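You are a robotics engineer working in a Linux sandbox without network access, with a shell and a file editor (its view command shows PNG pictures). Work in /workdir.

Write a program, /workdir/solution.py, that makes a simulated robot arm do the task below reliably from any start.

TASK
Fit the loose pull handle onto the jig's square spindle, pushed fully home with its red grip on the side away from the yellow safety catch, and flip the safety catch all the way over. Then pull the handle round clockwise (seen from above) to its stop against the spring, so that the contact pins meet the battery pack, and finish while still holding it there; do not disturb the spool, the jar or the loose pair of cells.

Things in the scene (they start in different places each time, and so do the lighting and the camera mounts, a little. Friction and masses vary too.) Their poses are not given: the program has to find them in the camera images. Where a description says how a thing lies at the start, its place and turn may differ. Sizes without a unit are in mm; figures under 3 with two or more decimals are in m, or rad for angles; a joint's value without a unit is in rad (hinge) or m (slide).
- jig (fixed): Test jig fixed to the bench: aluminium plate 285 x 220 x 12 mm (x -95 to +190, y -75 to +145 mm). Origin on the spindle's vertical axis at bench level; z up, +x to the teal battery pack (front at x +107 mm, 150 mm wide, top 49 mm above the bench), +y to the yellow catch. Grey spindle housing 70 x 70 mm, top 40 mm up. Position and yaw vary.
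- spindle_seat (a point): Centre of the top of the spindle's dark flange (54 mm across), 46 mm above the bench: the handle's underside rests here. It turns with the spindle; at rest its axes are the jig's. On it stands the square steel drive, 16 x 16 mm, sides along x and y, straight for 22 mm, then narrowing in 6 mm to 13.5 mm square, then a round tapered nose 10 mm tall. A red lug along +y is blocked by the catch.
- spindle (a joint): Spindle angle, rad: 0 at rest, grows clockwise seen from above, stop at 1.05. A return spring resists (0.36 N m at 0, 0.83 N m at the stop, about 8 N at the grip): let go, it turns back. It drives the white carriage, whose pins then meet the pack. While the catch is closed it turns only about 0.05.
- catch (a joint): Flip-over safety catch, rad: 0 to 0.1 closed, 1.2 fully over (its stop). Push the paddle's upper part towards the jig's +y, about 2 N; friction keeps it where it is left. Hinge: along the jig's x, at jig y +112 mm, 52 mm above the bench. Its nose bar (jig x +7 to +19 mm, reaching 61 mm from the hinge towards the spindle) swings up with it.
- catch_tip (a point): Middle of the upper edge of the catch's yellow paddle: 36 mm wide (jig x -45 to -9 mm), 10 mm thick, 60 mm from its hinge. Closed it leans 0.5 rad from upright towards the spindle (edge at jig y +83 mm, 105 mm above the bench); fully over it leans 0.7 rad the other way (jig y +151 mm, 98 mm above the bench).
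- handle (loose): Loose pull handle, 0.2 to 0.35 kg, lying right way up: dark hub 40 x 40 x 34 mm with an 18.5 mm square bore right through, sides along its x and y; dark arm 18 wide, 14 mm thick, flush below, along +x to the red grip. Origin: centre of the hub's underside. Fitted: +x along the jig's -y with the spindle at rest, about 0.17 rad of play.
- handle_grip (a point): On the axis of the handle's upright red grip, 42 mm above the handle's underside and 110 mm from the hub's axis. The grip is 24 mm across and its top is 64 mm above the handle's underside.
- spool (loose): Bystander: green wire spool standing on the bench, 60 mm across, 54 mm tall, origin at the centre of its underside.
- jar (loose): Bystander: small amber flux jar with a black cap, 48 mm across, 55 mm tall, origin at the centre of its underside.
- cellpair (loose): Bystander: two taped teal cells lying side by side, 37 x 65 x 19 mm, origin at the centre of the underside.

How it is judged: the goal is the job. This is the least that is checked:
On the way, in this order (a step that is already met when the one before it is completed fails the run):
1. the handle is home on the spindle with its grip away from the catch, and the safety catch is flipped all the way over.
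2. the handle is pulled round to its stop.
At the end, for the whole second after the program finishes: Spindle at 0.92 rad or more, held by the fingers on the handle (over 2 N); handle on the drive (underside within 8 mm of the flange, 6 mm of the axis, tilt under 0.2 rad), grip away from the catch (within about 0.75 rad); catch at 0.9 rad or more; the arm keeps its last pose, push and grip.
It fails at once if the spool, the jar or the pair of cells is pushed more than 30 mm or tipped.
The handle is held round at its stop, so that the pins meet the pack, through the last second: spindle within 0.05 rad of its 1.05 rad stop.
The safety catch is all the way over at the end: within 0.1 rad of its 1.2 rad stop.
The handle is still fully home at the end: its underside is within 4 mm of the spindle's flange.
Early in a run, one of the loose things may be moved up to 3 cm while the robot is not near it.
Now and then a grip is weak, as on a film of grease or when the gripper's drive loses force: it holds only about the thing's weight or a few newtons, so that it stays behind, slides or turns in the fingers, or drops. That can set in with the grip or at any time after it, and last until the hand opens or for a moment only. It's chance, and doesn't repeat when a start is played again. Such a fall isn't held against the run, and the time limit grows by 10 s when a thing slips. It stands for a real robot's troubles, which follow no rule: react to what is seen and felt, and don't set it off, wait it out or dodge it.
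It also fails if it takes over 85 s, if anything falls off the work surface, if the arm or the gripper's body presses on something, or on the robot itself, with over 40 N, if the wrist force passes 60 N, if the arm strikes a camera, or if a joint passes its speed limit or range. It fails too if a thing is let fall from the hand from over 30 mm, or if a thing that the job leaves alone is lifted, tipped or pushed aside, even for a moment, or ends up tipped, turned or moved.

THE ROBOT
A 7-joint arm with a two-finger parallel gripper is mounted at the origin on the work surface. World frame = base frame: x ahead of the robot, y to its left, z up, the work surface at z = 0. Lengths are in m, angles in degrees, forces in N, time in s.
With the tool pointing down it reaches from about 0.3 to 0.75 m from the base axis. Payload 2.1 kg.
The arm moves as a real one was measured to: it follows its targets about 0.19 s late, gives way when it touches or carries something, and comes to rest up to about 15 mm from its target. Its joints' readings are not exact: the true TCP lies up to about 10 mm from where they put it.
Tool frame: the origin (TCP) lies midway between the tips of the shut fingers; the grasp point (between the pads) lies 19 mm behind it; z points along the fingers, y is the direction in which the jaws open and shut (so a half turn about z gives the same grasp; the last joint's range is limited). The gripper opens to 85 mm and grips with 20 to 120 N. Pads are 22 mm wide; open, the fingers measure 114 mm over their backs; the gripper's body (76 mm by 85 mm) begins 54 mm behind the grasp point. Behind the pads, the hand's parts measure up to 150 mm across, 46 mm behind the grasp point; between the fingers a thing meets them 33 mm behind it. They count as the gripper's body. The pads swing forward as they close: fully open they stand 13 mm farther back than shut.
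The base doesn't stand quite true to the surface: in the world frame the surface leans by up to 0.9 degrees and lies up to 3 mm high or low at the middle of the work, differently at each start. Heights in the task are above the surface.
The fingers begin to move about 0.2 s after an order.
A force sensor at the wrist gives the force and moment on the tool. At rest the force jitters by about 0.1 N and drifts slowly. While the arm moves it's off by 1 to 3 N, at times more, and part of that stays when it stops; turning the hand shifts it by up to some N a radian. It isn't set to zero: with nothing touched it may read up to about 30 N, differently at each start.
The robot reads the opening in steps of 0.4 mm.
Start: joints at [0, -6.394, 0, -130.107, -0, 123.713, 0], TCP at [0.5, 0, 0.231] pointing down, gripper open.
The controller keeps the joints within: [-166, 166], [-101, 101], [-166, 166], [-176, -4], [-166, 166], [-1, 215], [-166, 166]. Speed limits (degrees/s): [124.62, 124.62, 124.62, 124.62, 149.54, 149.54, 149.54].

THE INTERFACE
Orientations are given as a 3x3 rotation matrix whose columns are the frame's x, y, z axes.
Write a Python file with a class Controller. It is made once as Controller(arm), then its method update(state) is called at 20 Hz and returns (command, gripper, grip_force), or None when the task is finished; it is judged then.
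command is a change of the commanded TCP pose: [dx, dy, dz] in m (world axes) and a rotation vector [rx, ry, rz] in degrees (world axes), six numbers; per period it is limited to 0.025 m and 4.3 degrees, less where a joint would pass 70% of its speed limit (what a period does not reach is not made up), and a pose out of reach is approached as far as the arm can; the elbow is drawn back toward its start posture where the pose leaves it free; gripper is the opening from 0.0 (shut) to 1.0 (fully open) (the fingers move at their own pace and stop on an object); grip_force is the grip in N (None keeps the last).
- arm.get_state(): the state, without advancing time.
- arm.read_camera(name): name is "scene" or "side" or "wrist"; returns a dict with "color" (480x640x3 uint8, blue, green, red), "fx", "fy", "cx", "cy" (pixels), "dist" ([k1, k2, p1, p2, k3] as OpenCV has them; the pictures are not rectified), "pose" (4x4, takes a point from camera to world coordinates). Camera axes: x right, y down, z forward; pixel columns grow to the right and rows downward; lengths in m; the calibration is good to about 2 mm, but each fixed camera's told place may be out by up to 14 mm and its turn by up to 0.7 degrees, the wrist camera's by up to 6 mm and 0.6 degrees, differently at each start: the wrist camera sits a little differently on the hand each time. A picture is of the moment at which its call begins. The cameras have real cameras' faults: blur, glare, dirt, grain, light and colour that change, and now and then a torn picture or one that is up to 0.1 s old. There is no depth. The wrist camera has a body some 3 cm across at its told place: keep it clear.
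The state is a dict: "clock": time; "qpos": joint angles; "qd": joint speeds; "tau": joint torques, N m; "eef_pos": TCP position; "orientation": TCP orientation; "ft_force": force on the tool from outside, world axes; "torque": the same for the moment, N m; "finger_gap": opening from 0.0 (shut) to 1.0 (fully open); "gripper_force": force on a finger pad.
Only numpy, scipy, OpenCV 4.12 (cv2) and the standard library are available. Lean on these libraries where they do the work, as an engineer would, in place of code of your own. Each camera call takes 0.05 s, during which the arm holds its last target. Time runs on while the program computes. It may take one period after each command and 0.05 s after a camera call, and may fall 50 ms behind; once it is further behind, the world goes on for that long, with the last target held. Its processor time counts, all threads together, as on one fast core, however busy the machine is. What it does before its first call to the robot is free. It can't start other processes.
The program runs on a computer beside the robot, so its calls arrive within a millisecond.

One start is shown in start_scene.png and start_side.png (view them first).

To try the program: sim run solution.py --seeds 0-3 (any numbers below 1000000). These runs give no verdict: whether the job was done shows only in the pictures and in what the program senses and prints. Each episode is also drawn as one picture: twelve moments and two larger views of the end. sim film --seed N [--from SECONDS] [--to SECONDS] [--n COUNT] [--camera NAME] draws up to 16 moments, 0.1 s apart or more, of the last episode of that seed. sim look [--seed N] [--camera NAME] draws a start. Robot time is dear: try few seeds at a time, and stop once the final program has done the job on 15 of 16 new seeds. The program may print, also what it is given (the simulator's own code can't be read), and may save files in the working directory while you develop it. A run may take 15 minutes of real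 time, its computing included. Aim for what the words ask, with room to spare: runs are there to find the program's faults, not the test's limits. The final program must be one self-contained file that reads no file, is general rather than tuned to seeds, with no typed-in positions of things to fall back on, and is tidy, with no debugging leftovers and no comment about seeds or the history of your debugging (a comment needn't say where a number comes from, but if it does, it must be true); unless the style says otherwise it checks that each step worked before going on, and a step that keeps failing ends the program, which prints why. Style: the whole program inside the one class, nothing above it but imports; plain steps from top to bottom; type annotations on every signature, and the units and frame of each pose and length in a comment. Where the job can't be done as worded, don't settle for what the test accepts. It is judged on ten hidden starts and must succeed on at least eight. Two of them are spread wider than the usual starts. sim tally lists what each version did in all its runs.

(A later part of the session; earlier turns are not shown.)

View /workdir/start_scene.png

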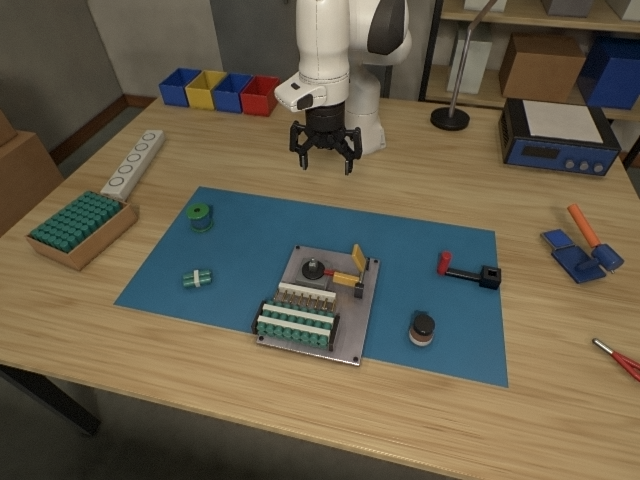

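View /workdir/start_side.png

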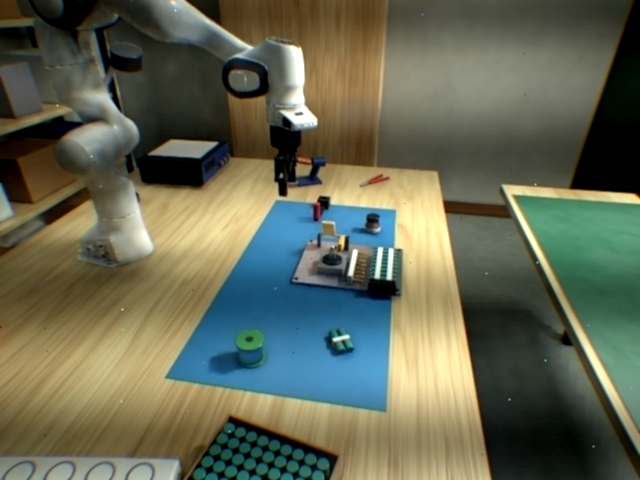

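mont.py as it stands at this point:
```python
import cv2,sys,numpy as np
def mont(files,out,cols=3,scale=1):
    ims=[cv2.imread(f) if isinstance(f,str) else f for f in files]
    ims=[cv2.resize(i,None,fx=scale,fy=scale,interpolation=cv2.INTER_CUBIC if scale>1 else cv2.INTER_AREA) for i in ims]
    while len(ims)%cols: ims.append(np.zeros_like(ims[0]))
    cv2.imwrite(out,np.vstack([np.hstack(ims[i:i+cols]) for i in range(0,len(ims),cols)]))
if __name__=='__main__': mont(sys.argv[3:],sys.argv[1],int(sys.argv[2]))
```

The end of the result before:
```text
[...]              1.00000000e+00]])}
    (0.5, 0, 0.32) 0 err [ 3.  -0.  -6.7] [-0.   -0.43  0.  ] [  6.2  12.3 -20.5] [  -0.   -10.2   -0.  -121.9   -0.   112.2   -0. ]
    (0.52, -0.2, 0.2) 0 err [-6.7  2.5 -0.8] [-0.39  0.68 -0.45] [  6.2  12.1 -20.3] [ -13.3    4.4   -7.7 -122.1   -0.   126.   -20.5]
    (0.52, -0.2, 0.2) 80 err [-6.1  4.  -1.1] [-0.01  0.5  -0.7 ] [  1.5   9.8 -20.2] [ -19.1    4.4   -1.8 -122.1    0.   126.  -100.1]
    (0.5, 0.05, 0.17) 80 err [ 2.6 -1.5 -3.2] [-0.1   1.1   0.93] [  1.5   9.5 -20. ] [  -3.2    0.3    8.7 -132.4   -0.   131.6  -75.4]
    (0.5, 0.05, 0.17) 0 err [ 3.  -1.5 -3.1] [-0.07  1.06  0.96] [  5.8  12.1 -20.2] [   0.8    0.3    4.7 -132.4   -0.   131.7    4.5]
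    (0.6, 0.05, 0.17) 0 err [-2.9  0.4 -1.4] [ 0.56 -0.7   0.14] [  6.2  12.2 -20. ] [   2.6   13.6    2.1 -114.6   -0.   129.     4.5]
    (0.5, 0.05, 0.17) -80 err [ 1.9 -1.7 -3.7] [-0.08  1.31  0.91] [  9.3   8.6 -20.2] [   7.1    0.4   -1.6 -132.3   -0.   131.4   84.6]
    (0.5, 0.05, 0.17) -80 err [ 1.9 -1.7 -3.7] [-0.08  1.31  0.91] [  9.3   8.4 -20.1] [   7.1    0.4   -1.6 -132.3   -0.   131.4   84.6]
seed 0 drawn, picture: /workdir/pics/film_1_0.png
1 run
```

```bash
cd /workdir; python3 -c "
import pickle,numpy as np
from mont import mont
log,sh=pickle.load(open('data/probe_0.pkl','rb'))
mont([c['color'] for n,c,s in sh if n=='wrist'],'m.png',3)
np.set_printoptions(precision=4,suppress=True)
for n,c,s in sh:
  if n=='wrist':
    T=np.eye(4);T[:3,:3]=s['orientation'];T[:3,3]=s['eef_pos'];print((np.linalg.inv(T)@c['pose'])[:3].ravel())
for s,p,R in log[40:140:2]: print(round(s['clock'],2),p*1000,(s['eef_pos']-p)*1000,s['ft_force'])
"
```

View /workdir/m.png

```text
[ 0.0001  0.95    0.3121 -0.0797 -1.      0.0001 -0.0001  0.005  -0.0001
 -0.3121  0.95   -0.1443]
[ 0.0001  0.9501  0.3121 -0.0797 -1.      0.0001 -0.0001  0.005  -0.0001
 -0.3121  0.9501 -0.1443]
[ 0.      0.9501  0.3121 -0.0796 -1.      0.      0.      0.0049  0.
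 -0.3121  0.9501 -0.1443]
[ 0.0001  0.9501  0.3121 -0.0797 -1.      0.0001 -0.0001  0.005  -0.0002
 -0.3121  0.9501 -0.1443]
[ 0.0002  0.95    0.3121 -0.0797 -1.      0.0002 -0.0001  0.005  -0.0002
 -0.3121  0.95   -0.1443]
[ 0.      0.95    0.3121 -0.0797 -1.      0.0001 -0.0001  0.005  -0.0002
 -0.3121  0.95   -0.1443]
[ 0.0001  0.95    0.3121 -0.0796 -1.      0.0002 -0.0002  0.005  -0.0003
 -0.3121  0.95   -0.1443]
[ 0.0001  0.95    0.3121 -0.0797 -1.      0.0001 -0.0001  0.005  -0.0002
 -0.3121  0.95   -0.1443]
[ 0.0001  0.9501  0.3121 -0.0796 -1.      0.0002 -0.0001  0.005  -0.0001
 -0.3121  0.9501 -0.1443]
2.15 [500.   0. 320.] [ 2.9761 -0.0056 -6.7082] [  6.2728  12.2624 -20.5741]
2.25 [500.   0. 320.] [ 2.9729  0.0062 -6.6985] [  6.1223  12.3118 -20.4903]
2.35 [500.   0. 320.] [ 2.9717 -0.0049 -6.7018] [  6.2824  12.0745 -20.1988]
2.45 [500.   0. 320.] [ 2.9692 -0.005  -6.7013] [  6.1778  12.334  -20.4542]
2.6 [500.2185  -2.1852 318.6889] [ 2.7517  2.191  -5.3922] [  6.2357  12.287  -20.3004]
2.7 [500.8645  -8.6455 314.8127] [ 2.1045  8.6268 -1.5181] [  6.3365  12.5533 -20.4438]
2.8 [501.9098 -19.0983 308.541 ] [ 1.0594 17.9249  4.7551] [  6.5866  12.8338 -20.607 ]
2.9 [503.3087 -33.0869 300.1478] [-0.4507 27.096  12.6866] [  6.6047  12.6537 -19.3739]
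3.0 [505. -50. 290.] [-3.1282 34.073  19.667 ] [  5.4797  11.7185 -19.211 ]
3.1 [506.9098 -69.0983 278.541 ] [-4.9687 38.5747 24.4082] [  6.7038  13.6685 -19.1249]
3.2 [508.9547 -89.5472 266.2717] [-5.6561 41.0844 26.7429] [  5.6852  11.8689 -19.7323]
3.3 [ 511.0453 -110.4528  253.7283] [-6.0418 42.0353 27.2702] [  6.3416  11.769  -20.2115]
3.4 [ 513.0902 -130.9017  241.459 ] [-6.3404 41.4987 26.6811] [  5.6068  11.53   -19.3772]
3.5 [ 515. -150.  230.] [-6.6153 39.3881 25.257 ] [  7.0368  12.472  -20.7344]
3.6 [ 516.6913 -166.9131  219.8522] [-7.2449 35.7662 22.6081] [  5.6177  12.0259 -21.2864]
3.7 [ 518.0902 -180.9017  211.459 ] [-8.5624 30.9092 18.5302] [  6.243   11.2265 -19.9395]
3.8 [ 519.1355 -191.3545  205.1873] [-10.1726  25.053   13.4995] [  6.5261  11.2315 -20.0328]
3.9 [ 519.7815 -197.8148  201.3111] [-11.0283  18.2027   8.4457] [  6.2864  11.094  -21.3954]
4.0 [ 520. -200.  200.] [-10.6789  10.5494   3.5541] [  5.3863  12.0417 -20.6231]
4.1 [ 520. -200.  200.] [-9.7797  4.4832 -0.1701] [  6.2949  11.2549 -20.5163]
4.2 [ 520. -200.  200.] [-8.8896  1.9642 -1.6403] [  6.3429  11.736  -20.1092]
4.3 [ 520. -200.  200.] [-7.996   1.6098 -1.5943] [  6.4051  11.9572 -20.1099]
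4.4 [ 520. -200.  200.] [-7.2219  2.0668 -1.0791] [  5.7653  12.2826 -20.0709]
4.5 [ 520. -200.  200.] [-6.769   2.4553 -0.819 ] [  6.318   12.1618 -20.1942]
4.6 [ 520. -200.  200.] [-6.6541  2.5832 -0.7749] [  6.2896  12.2064 -20.2564]
4.7 [ 520. -200.  200.] [-6.6747  2.5358 -0.8007] [  6.0176  12.1755 -20.1746]
4.8 [ 520. -200.  200.] [-6.7007  2.4758 -0.8215] [  6.2127  12.1156 -20.2801]
4.95 [ 520. -200.  200.] [-6.7135  2.4885 -0.8653] [  6.2273  12.1516 -20.263 ]
5.05 [ 520. -200.  200.] [-6.6651  2.6102 -0.8817] [  5.9579  11.906  -20.1662]
5.15 [ 520. -200.  200.] [-6.5677  2.8476 -0.8883] [  5.1743  11.7877 -20.6028]
5.25 [ 520. -200.  200.] [-6.4797  3.0412 -0.8964] [  5.7527  11.0394 -19.8359]
5.35 [ 520. -200.  200.] [-6.4346  3.1299 -0.9146] [  5.7278  12.3455 -19.4836]
5.45 [ 520. -200.  200.] [-6.4161  3.1487 -0.9237] [  4.9079  11.9659 -19.8045]
5.55 [ 520. -200.  200.] [-6.4078  3.1538 -0.9451] [  4.7486  12.3335 -19.0712]
5.65 [ 520. -200.  200.] [-6.3989  3.1761 -0.9675] [  3.6312  12.0379 -19.4754]
5.75 [ 520. -200.  200.] [-6.3871  3.2149 -0.9924] [  3.9388  11.2233 -19.592 ]
5.85 [ 520. -200.  200.] [-6.3752  3.2791 -1.0169] [  3.4646  11.206  -20.2768]
5.95 [ 520. -200.  200.] [-6.3561  3.3313 -1.0351] [  3.8081  11.0795 -19.5231]
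6.05 [ 520. -200.  200.] [-6.336   3.377  -1.0436] [  2.3882  10.8119 -19.7721]
6.15 [ 520. -200.  200.] [-6.3295  3.4159 -1.0593] [  2.0211  10.584  -19.6306]
6.25 [ 520. -200.  200.] [-6.32   3.453 -1.069] [  1.3584   9.8906 -19.8911]
6.35 [ 520. -200.  200.] [-6.3069  3.4955 -1.0866] [  1.6545   9.8816 -19.5586]
6.45 [ 520. -200.  200.] [-6.2854  3.5306 -1.081 ] [  1.616    9.9401 -20.0494]
6.55 [ 520. -200.  200.] [-6.2579  3.6176 -1.0871] [  1.4209   9.3752 -20.0831]
6.65 [ 520. -200.  200.] [-6.2017  3.7697 -1.0863] [  1.717    9.6261 -20.1249]
6.75 [ 520. -200.  200.] [-6.1422  3.9276 -1.0898] [  1.7872   9.8732 -19.7578]
6.85 [ 520. -200.  200.] [-6.1118  4.0164 -1.0953] [  1.8213   9.725  -19.8574]
6.95 [ 520. -200.  200.] [-6.1011  4.04   -1.0984] [  1.5087   9.9047 -19.8518]
7.05 [ 520. -200.  200.] [-6.1072  4.0295 -1.0974] [  1.654    9.6665 -19.8919]
7.15 [ 520. -200.  200.] [-6.1029  4.0289 -1.0878] [  1.4827   9.7624 -20.1929]
```

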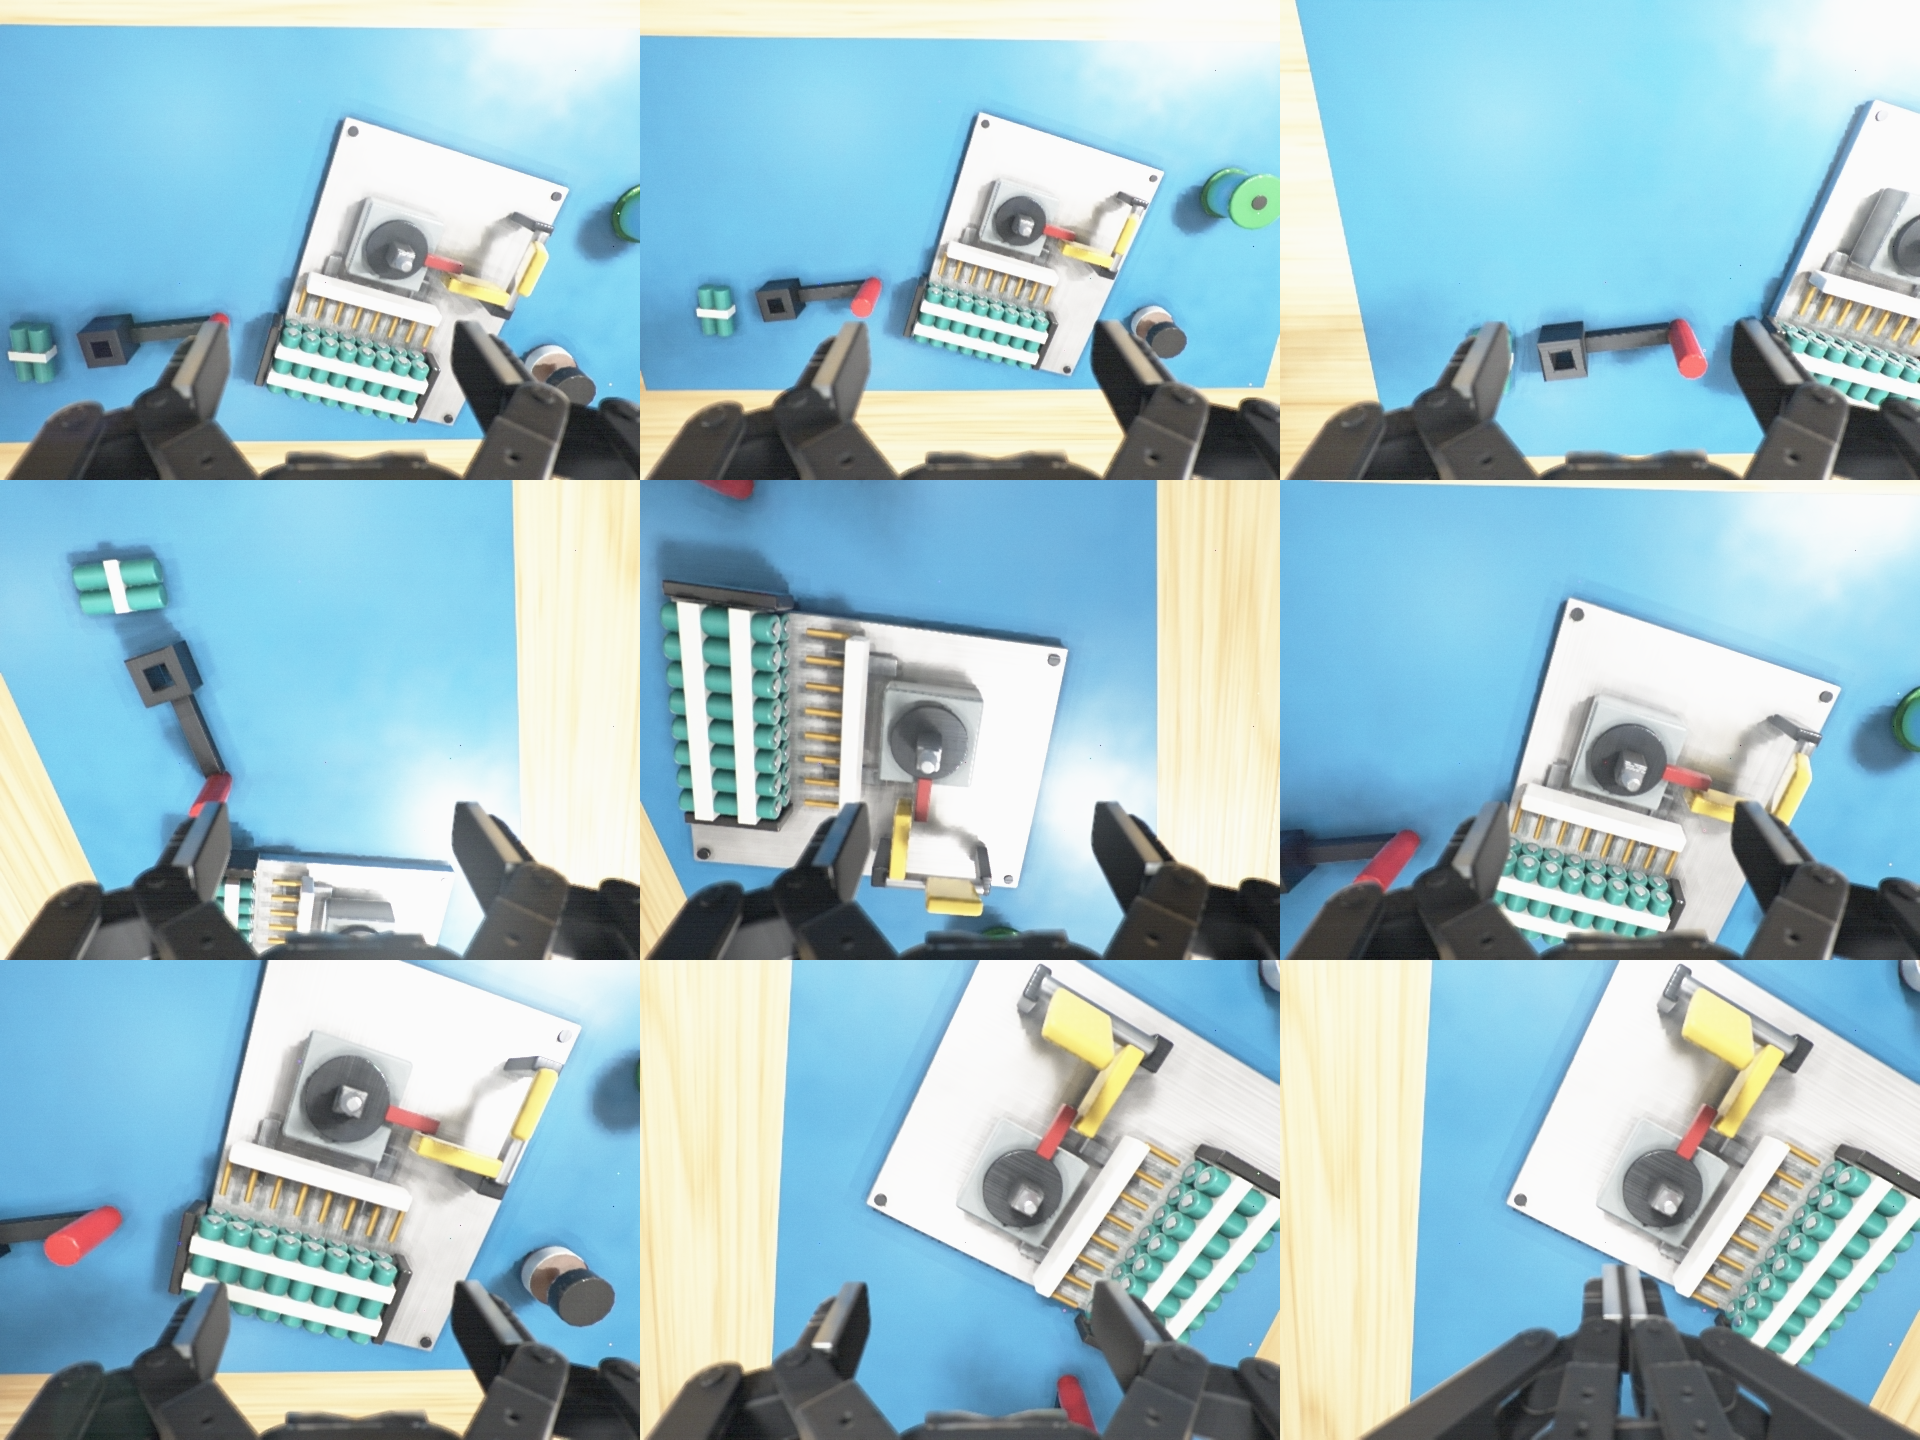

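```bash
cd /workdir; cat > meas.py <<'E'
import pickle,numpy as np,cv2
from scipy.optimize import least_squares
from scipy.spatial.transform import Rotation as Rot
log,sh=pickle.load(open('data/probe_0.pkl','rb'))
W=[c for n,c,s in sh if n=='wrist']
def K(c): return np.array([[c['fx'],0,c['cx']],[0,c['fy'],c['cy']],[0,0,1]])
def proj(c,T,P):
    M=np.linalg.inv(c['pose'])@T
    return cv2.projectPoints(np.array(P,float),cv2.Rodrigues(M[:3,:3])[0],M[:3,3],K(c),c['dist'])[0][:,0]
def pose(v):
    T=np.eye(4);T[:3,:3]=Rot.from_rotvec(v[3:]).as_matrix();T[:3,3]=v[:3];return T
if __name__=='__main__':
    from mont import mont
    mont([W[4]['color'][60:440,0:480],W[6]['color'][0:380,160:640],W[7]['color'][0:380,160:640],W[3]['color'][0:380,0:480]],'m.png',2,2)
E
python3 meas.py
```

View /workdir/m.png

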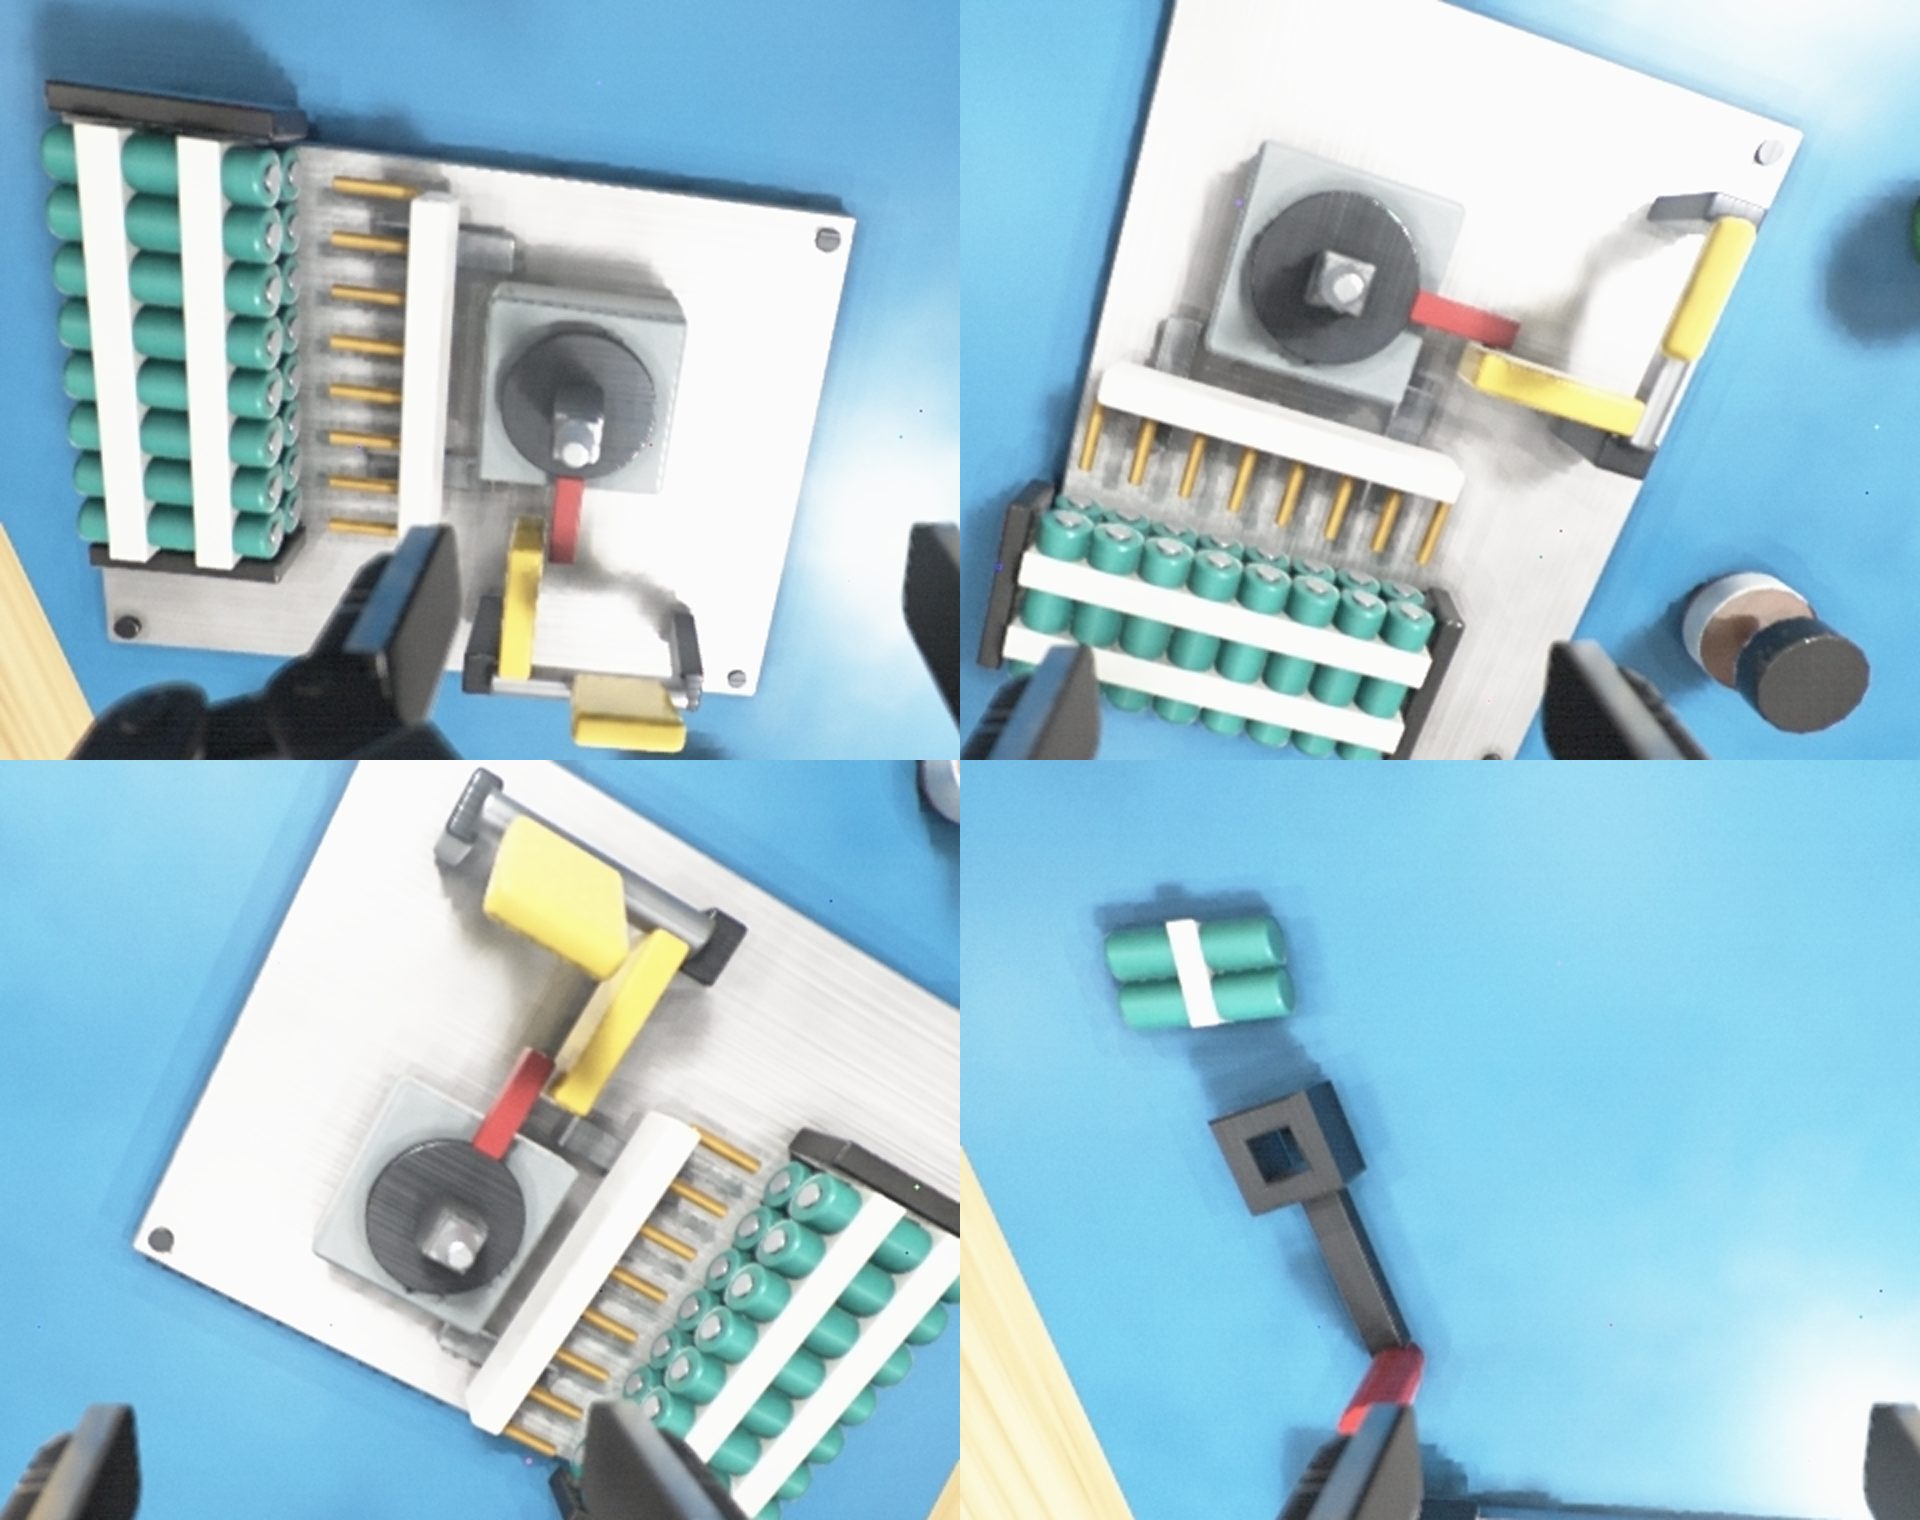

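```bash
cd /workdir; cat > meas2.py <<'E'
from meas import *
from mont import mont
# PnP from hand-picked plate / housing corners, then rectify into the jig frame
def pnp(c,P,uv):
    P=np.array(P)/1000.
    r=least_squares(lambda v:(proj(c,pose(v),P)-uv).ravel(),[.5,.07,0,0,0,-.2]);print(np.round(r.x,4),np.round(r.fun,1));return pose(r.x)
T4=pnp(W[4],[(-95,-75,12),(-95,145,12),(190,145,12),(0,0,84),(-35,35,40),(35,35,40)],np.array([(856,217),(755,694),(108,640),(574,455),(658,493),(480,482)])/2+[0,60]-.25)
T6=pnp(W[6],[(-95,145,12),(0,0,84),(-35,35,40),(-35,-35,40),(35,-35,40),(35,35,40)],(np.array([(1803,132),(1348,288),(1466,205),(1266,141),(1204,347),(1400,404)])-[960,0])/2+[160,0]-.25)
T7=pnp(W[7],[(-95,-75,12),(0,0,84),(-35,35,40),(-35,-35,40),(35,-35,40),(35,35,40)],(np.array([(134,1245),(459,1253),(403,1076),(313,1250),(480,1334),(577,1170)])-[0,760])/2+[160,0]-.25)
Ts={4:T4,6:T6,7:T7}
def tri(name,**o):
    offs={4:(0,0,0,60),6:(960,0,160,0),7:(0,760,160,0)}
    ob={int(k[1]):(np.array(v)-offs[int(k[1])][:2])/2+offs[int(k[1])][2:]-.25 for k,v in o.items()}
    r=least_squares(lambda p:np.concatenate([proj(W[i],Ts[i],[p])[0]-u for i,u in ob.items()]),[0,0,.04]);print(name,np.round(r.x*1000,1),np.round(r.fun,1))
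tri('lug -x end',v4=(576,562),v6=(1519,325),v7=(531,1050))
tri('lug +x end',v4=(553,562),v6=(1513,347),v7=(554,1063))
tri('nose +x tip',v4=(514,521),v6=(1474,387),v7=(586,1116))
tri('nose -x hinge',v4=(529,680),v6=(1644,403),v7=(658,929))
tri('tape1 -y -x',v4=(220,140),v6=(1024,553))
tri('tape1 -y +x',v4=(177,136),v6=(1019,585))
tri('tape1 +y -x',v4=(232,568),v6=(1431,655),v7=(881,1197))
tri('tape1 +y +x',v4=(195,565),v6=(1424,688),v7=(907,1211))
tri('tape2 -y -x',v4=(119,128),v6=(1009,625))
tri('tape2 +y -x',v4=(146,561),v6=(1404,722))
tri('tape2 +y +x',v4=(110,559),v6=(1396,752))
tri('carr -y +x',v4=(413,198),v6=(1098,400),v7=(500,1436))
tri('carr +y +x',v6=(1456,503),v7=(700,1130))
tri('screw',v4=(828,240),v7=(160,1239))
tri('screw',v4=(738,679),v6=(1768,153))
tri('paddle -x',v4=(685,740),v7=(486,900))
tri('cheek -y +x top',v4=(46,82),v6=(979,664))
tri('cheek -y -x top',v4=(273,114),v6=(1010,503))
E
python3 meas2.py
```

```text
[ 0.5331  0.0659  0.01    0.0029 -0.0289 -0.2918] [-0.2 -0.1 -0.9 -0.6  0.8  0.5  0.5 -0.9  2.2  2.5 -2.5 -1.3]
[ 0.5371  0.0637  0.0034  0.0102 -0.0134 -0.2905] [-0.7 -0.  -1.4  0.2  1.8  0.2 -0.7 -1.3  1.7  0.4 -0.4  0.6]
[ 5.348e-01  5.770e-02  4.400e-03  5.300e-03 -4.000e-04 -2.810e-01] [ 0.7  0.5  0.4 -0.4  0.2  0.3 -1.5  0.4 -1.3 -0.9  1.3  0. ]
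lug -x end [-4.1 61.9 48. ] [-1.9  0.9 -0.7 -0.9 -0.8 -0.5]
lug +x end [ 3.8 61.8 50. ] [-1.1  1.4 -1.3 -0.  -1.1 -0.8]
nose +x tip [21.6 52.7 44.9] [-3.9  5.3 -5.7 -0.4 -3.7 -3.3]
nose -x hinge [  8.  108.5  58.5] [-1.1  0.9 -0.3  0.6 -1.5 -0.4]
tape1 -y -x [116.2 -77.1  59.8] [-2.7  0.4  0.5 -3.5]
tape1 -y +x [128.8 -76.6  59.5] [-2.8  0.5  0.6 -3.8]
tape1 +y -x [118.9  73.8  56.4] [-3.2  2.6 -1.   1.1 -4.1 -1.6]
tape1 +y +x [132.   74.9  55.3] [-2.6  2.6 -2.5 -1.4 -1.6 -1.7]
tape2 -y -x [144.3 -76.8  61. ] [-2.9  0.5  0.6 -4.1]
tape2 +y -x [151.   76.7  50. ] [-1.2  0.3  0.2 -1.6]
tape2 +y +x [165.6  79.   47.7] [-2.1  0.5  0.4 -2.7]
carr -y +x [ 60.9 -65.8  48.7] [-1.3  0.3  0.1 -0.7 -0.9 -0.1]
carr +y +x [62.4 65.9 43.6] [-0.1 -0.3  0.3 -0. ]
screw [-86.2 -65.8  15.2] [ 1.2 -0.3  1.3 -0. ]
screw [-84.6 134.5  16.3] [-0.7  0.   0.1 -0.5]
paddle -x [-45.2  85.  106.6] [ 0.7 -0.3  0.6  0.1]
cheek -y +x top [168.5 -86.4  53.4] [-2.8  0.6  0.7 -4.3]
cheek -y -x top [102.4 -86.3  54.9] [-2.   0.3  0.4 -2.5]
```

```bash
cd /workdir; cat > vis.py <<'E'
import numpy as np, cv2
from scipy.optimize import least_squares
from scipy.spatial.transform import Rotation as Rot
from meas import K,pose,proj
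def box(x0,x1,y0,y1,z0,z1,T=None,kind='box'):
    M=np.eye(4);M[:3,3]=np.array([x0+x1,y0+y1,z0+z1])/2e3
    return (kind,(M if T is None else T@M),np.array([x1-x0,y1-y0,z1-z0])/2e3)
def post(x,r,z0,z1): return box(x-r,x+r,-r,r,z0,z1,kind='post')
def app(T,P): return P@T[:3,:3].T+T[:3,3]
def edges(parts,eye,step=.004):
    P=[];D=[];I=[]
    for n,(kind,M,h) in enumerate(parts):
        p=[];d=[]
        if kind=='box':
            for a in range(3):
                b,c=(a+1)%3,(a+2)%3
                k=max(1,int(2*h[a]/step)); t=((np.arange(k)+.5)/k*2-1)*max(h[a]-.001,0)
                for sb in(-1,1):
                    for sc in(-1,1):
                        q=np.zeros((k,3));q[:,a]=t;q[:,b]=sb*h[b];q[:,c]=sc*h[c];p.append(q);d.append(np.tile(np.eye(3)[a],(k,1)))
        elif kind=='post':
            a=np.linspace(0,2*np.pi,int(2*np.pi*h[0]/step*1.5),endpoint=False)
            p.append(np.c_[h[0]*np.cos(a),h[0]*np.sin(a),np.full(len(a),h[2])]);d.append(np.c_[-np.sin(a),np.cos(a),0*a])
        else: continue
        p=np.vstack(p);P.append(app(M,p));D.append(np.vstack(d)@M[:3,:3].T);I+=[n]*len(p)
    P=np.vstack(P);D=np.vstack(D);I=np.array(I);vis=np.ones(len(P),bool)
    for kind,M,h in parts:
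        Mi=np.linalg.inv(M);o=app(Mi,eye[None])[0];r=app(Mi,P)-o
        hh=h*([.75,.75,1] if kind=='post' else 1)-.0003
        t0=(-hh-o)/r;t1=(hh-o)/r
        a=np.minimum(t0,t1).max(1);b=np.maximum(t0,t1).min(1)
        vis&=~((a<b)&(a<1)&(b>0))
    return P[vis],D[vis],I[vis]
def match(c,T,parts,rng):
    eye=(np.linalg.inv(T)@c['pose'])[:3,3]
    P,D,I=edges(parts,eye)
    u=proj(c,T,P);t=proj(c,T,P+D*1e-3)-u;t/=np.linalg.norm(t,axis=1,keepdims=True);n=t[:,::-1]*[1,-1]
    ok=(u[:,0]>8)&(u[:,0]<632)&(u[:,1]>8)&(u[:,1]<320)
    P,u,t,n,I=P[ok],u[ok],t[ok],n[ok],I[ok]
    s=np.arange(-rng-1,rng+1.01,.5)
    im=cv2.GaussianBlur(c['color'].astype(np.float32),(0,0),.7)
    pr=0
    for k in(-1.5,0,1.5):
        g=(u[:,None]+s[None,:,None]*n[:,None]+k*t[:,None]).astype(np.float32);pr=pr+cv2.remap(im,g[...,0],g[...,1],cv2.INTER_LINEAR)/3
    g=np.linalg.norm(pr[:,2:]-pr[:,:-2],axis=2);s=s[1:-1]
    pk=(g[:,1:-1]>=g[:,2:])&(g[:,1:-1]>g[:,:-2])
    j=np.argmax(pk*g[:,1:-1]*np.exp(-.5*(s[1:-1]/rng)**2),1)+1;i=np.arange(len(j))
    a,b,cc=g[i,j-1],g[i,j],g[i,j+1];off=s[j]+.25*np.clip((a-cc)/(a-2*b+cc-1e-6),-1,1)
    ok=pk[i,j-1]&(b>8)
    return P[ok],(u+off[:,None]*n)[ok],n[ok],I[ok],b[ok]
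def fit(c,T,parts,rngs=(6,4,3,2,2)):
    for rng in rngs:
        P,uv,n,I,b=match(c,T,parts,rng)
        r=least_squares(lambda v:((proj(c,T@pose(v),P)-uv)*n).sum(1)*np.sqrt(np.minimum(b/40,1)),np.zeros(6),loss='cauchy',f_scale=rng/4,x_scale=[1,1,1,10,10,10])
        T=T@pose(r.x)
    return T,r.fun
def draw(c,T,parts,sc=3):
    im=cv2.resize(c['color'],None,fx=sc,fy=sc,interpolation=cv2.INTER_CUBIC)
    P,D,I=edges(parts,(np.linalg.inv(T)@c['pose'])[:3,3],.002)
    for u in proj(c,T,P): cv2.circle(im,tuple(np.round((u+.5)*sc-.5).astype(int)),1,(255,0,255),-1)
    return im
def hinge(a): return pose([0,.112,.052,a,0,0])
def jig(catch=0,q=None):
    return [box(-95,190,-75,145,0,12),box(-35,35,-35,35,12,40),post(0,27,40,46),box(-8,8,-8,8,46,68),
      box(-45,-9,-5,5,8,60,hinge(.5-catch)),box(7,19,-61,0,-6,6,hinge(-catch)),box(-4,4,26,62,41,49),box(48,62,-66,66,20,44),box(107,172,-75,75,12,49,kind='solid'),box(102,172,-86,-76,12,52,kind='solid'),box(119,133,-75,75,48.9,49.5),box(147,161,-75,75,48.9,49.5)]
if __name__=='__main__':
    from meas2 import *
    ims=[]
    for i in(4,6,7):
        T,r=fit(W[i],Ts[i],jig()[:5]+jig()[8:10]);print(T[:3,3],Rot.from_matrix(T[:3,:3]).as_rotvec(degrees=True),np.median(abs(r)),len(r));Ts[i]=T
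        ims.append(draw(W[i],T,jig())[:1200,:1440] if i==4 else draw(W[i],T,jig())[:1200,480:])
    mont(ims[:2],'m.png',2);mont(ims[2:],'m2.png',1)
    src=open('meas2.py').read();exec(src[src.index('def tri'):])
E
python3 vis.py | tail -21
```

View /workdir/m.png

View /workdir/m2.png

```text
[0.53356231 0.06692695 0.01316495] [  3.42416685  -2.24044496 -16.8685437 ] 0.32012167478530074 294
[0.53695482 0.0621217  0.00936002] [ -0.06708295  -1.1394985  -16.84459828] 0.19748410642115388 299
[0.53442103 0.05736186 0.00961917] [  0.13872219  -0.18808511 -16.58677344] 0.2796043626482284 327
lug -x end [-4.5 62.2 43.8] [-1.9  1.4 -1.2 -1.2 -0.7 -0.5]
lug +x end [ 3.4 62.1 46. ] [-1.2  1.8 -1.7 -0.3 -1.1 -0.8]
nose +x tip [20.9 52.9 42. ] [-3.9  6.1 -6.  -0.6 -3.8 -2.7]
nose -x hinge [  7.7 109.3  52.1] [-1.7  2.2 -1.6 -0.  -1.7 -0.7]
tape1 -y -x [116.8 -74.6  56.5] [-0.2  0.   0.  -0.2]
tape1 -y +x [129.7 -74.1  55.9] [-0.1  0.   0.  -0.2]
tape1 +y -x [117.7  74.7  51.9] [-4.1  3.1 -0.8  0.9 -4.9 -1.4]
tape1 +y +x [130.7  75.8  50.6] [-3.6  3.3 -2.3 -1.6 -2.6 -1.5]
tape2 -y -x [145.5 -74.3  57.3] [ 0.1 -0.  -0.   0.1]
tape2 +y -x [150.   77.9  43.7] [-1.8  0.5  0.1 -2.3]
tape2 +y +x [164.6  80.2  41.2] [-2.6  0.8  0.2 -3.6]
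carr -y +x [ 60.9 -63.8  45.4] [ 0.1  0.2 -0.1  0.6 -0.6 -0.1]
carr +y +x [61.7 66.6 39.5] [-0.1 -0.3  0.3 -0. ]
screw [-86.2 -65.8  12.5] [-0.2  0.1 -0.2  0. ]
screw [-95.2 156.7 -26.1] [-0.3  0.   0.  -0.2]
paddle -x [-45.1  84.6 103.7] [ 2.  -0.8  1.6  0.1]
cheek -y +x top [173.1 -84.6  45.3] [ 0.4 -0.1 -0.   0.6]
cheek -y -x top [104.  -84.4  49.1] [ 0.4 -0.1 -0.   0.5]
```

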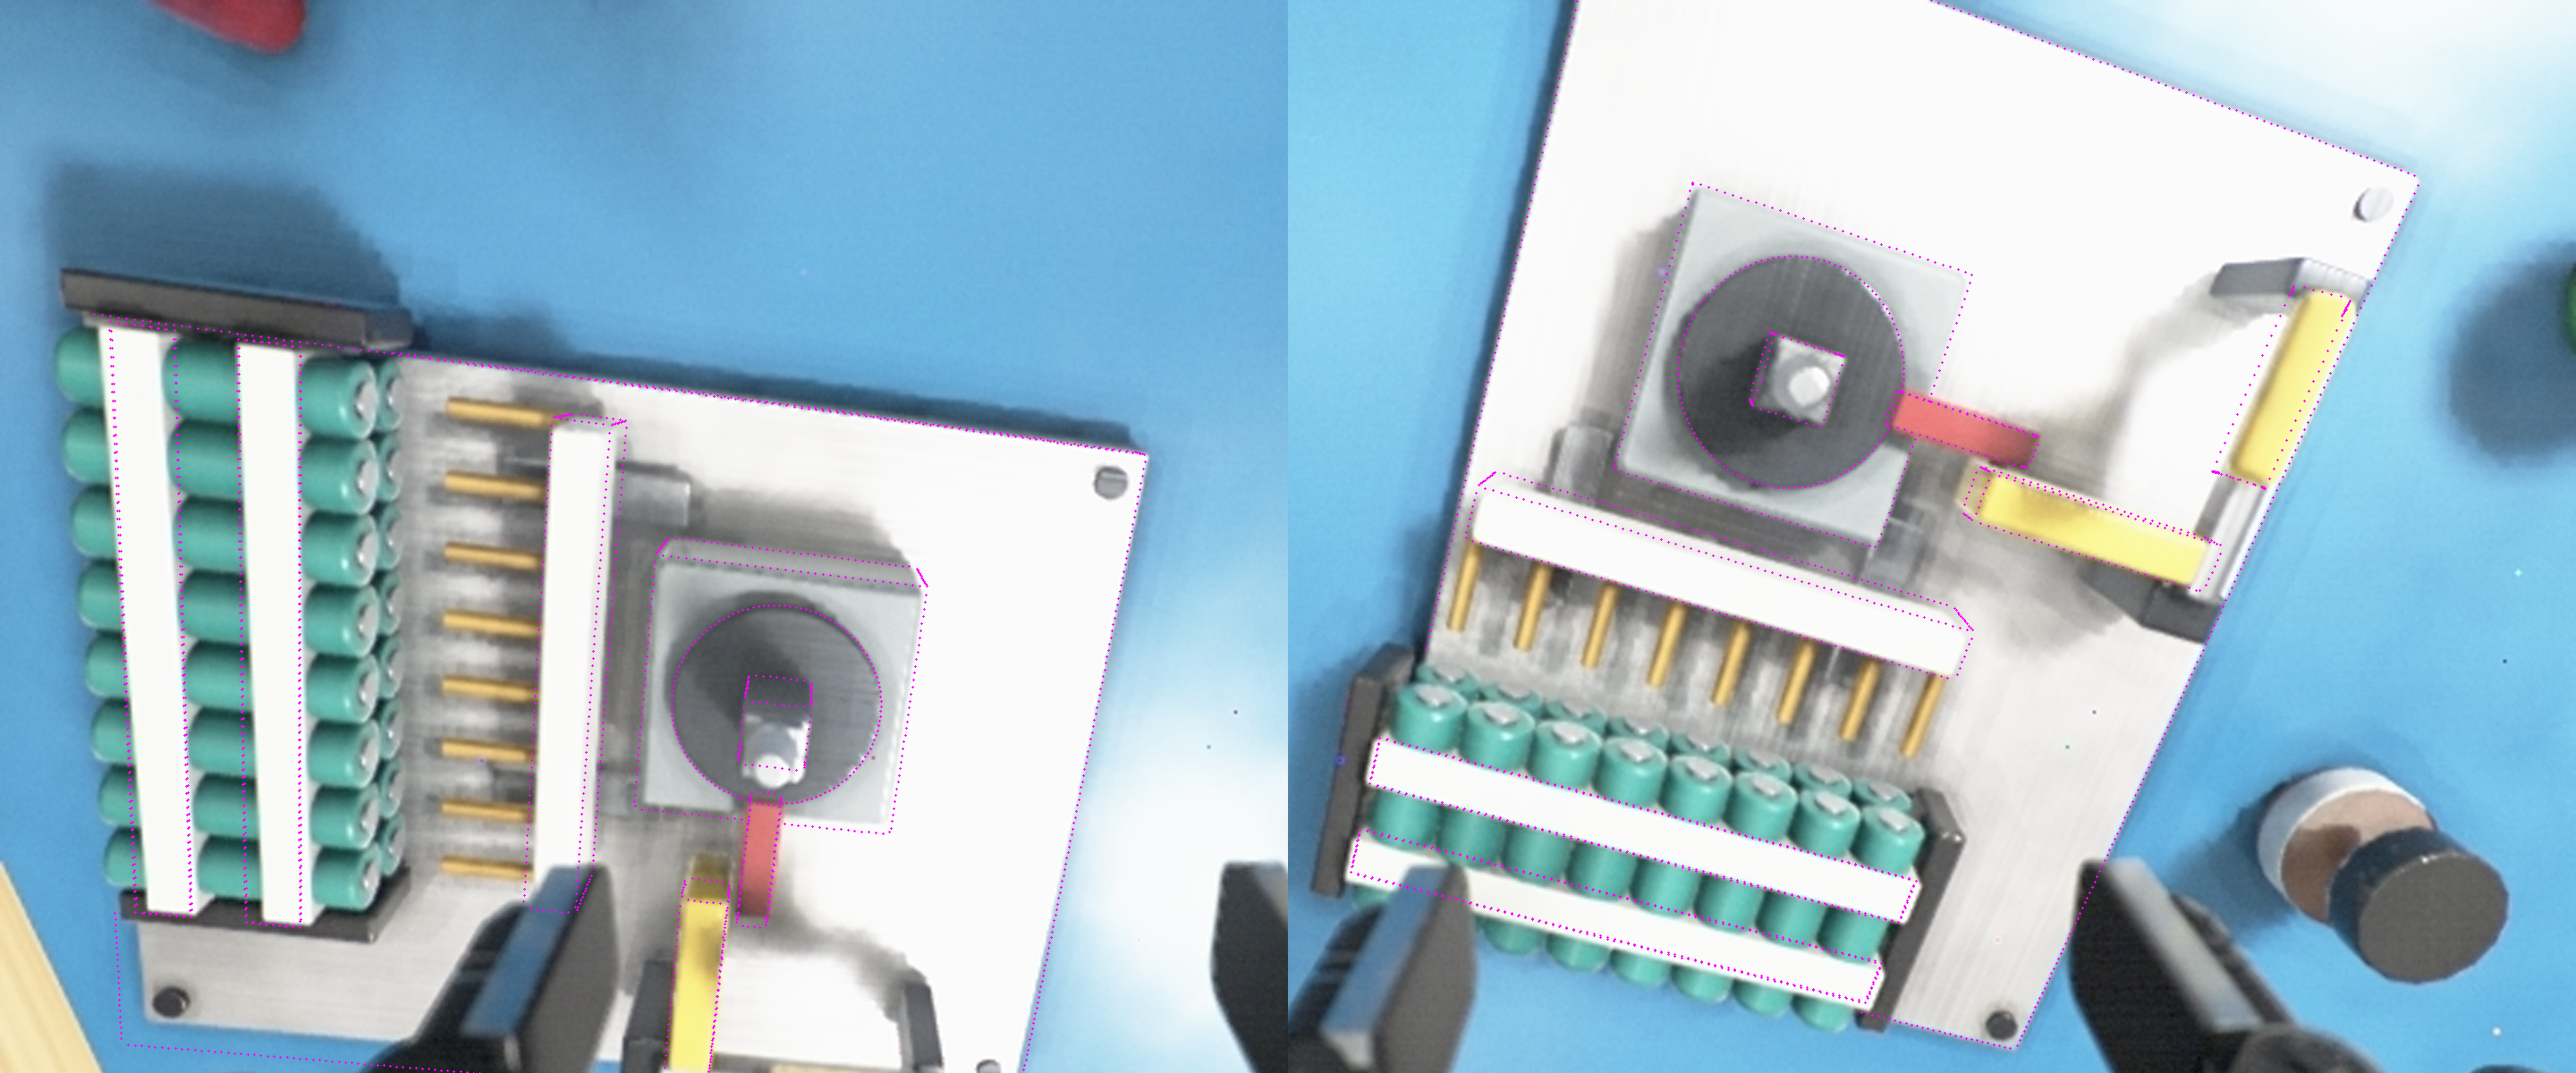

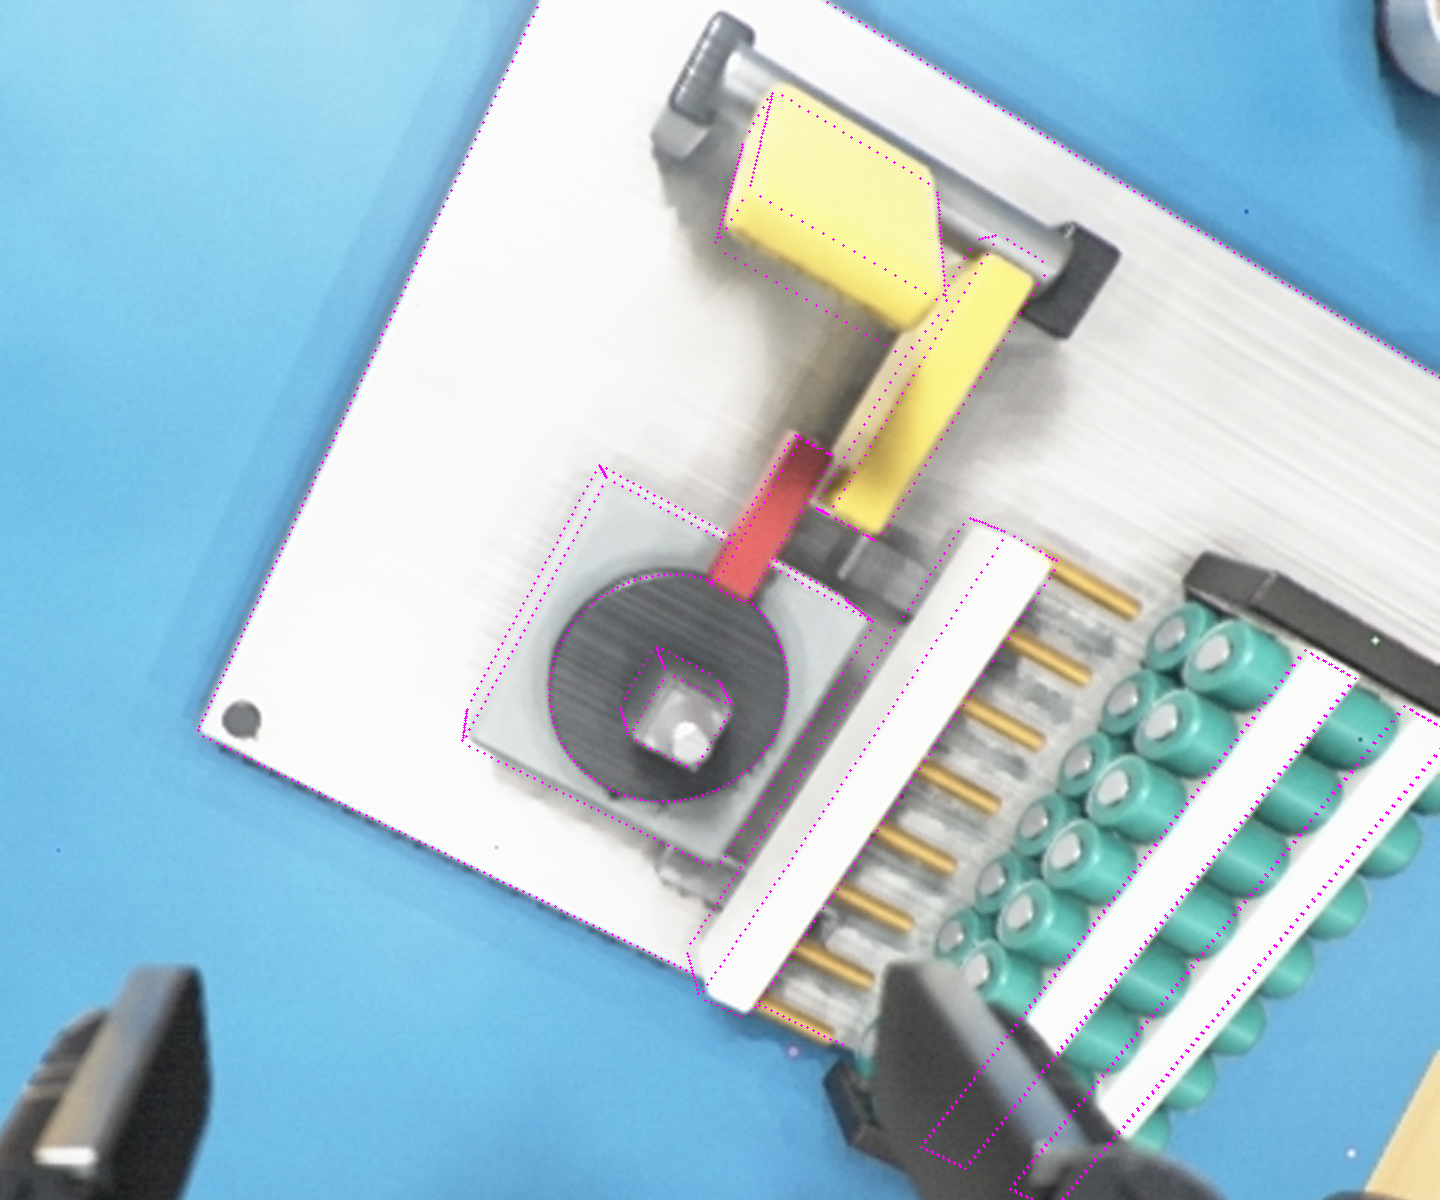

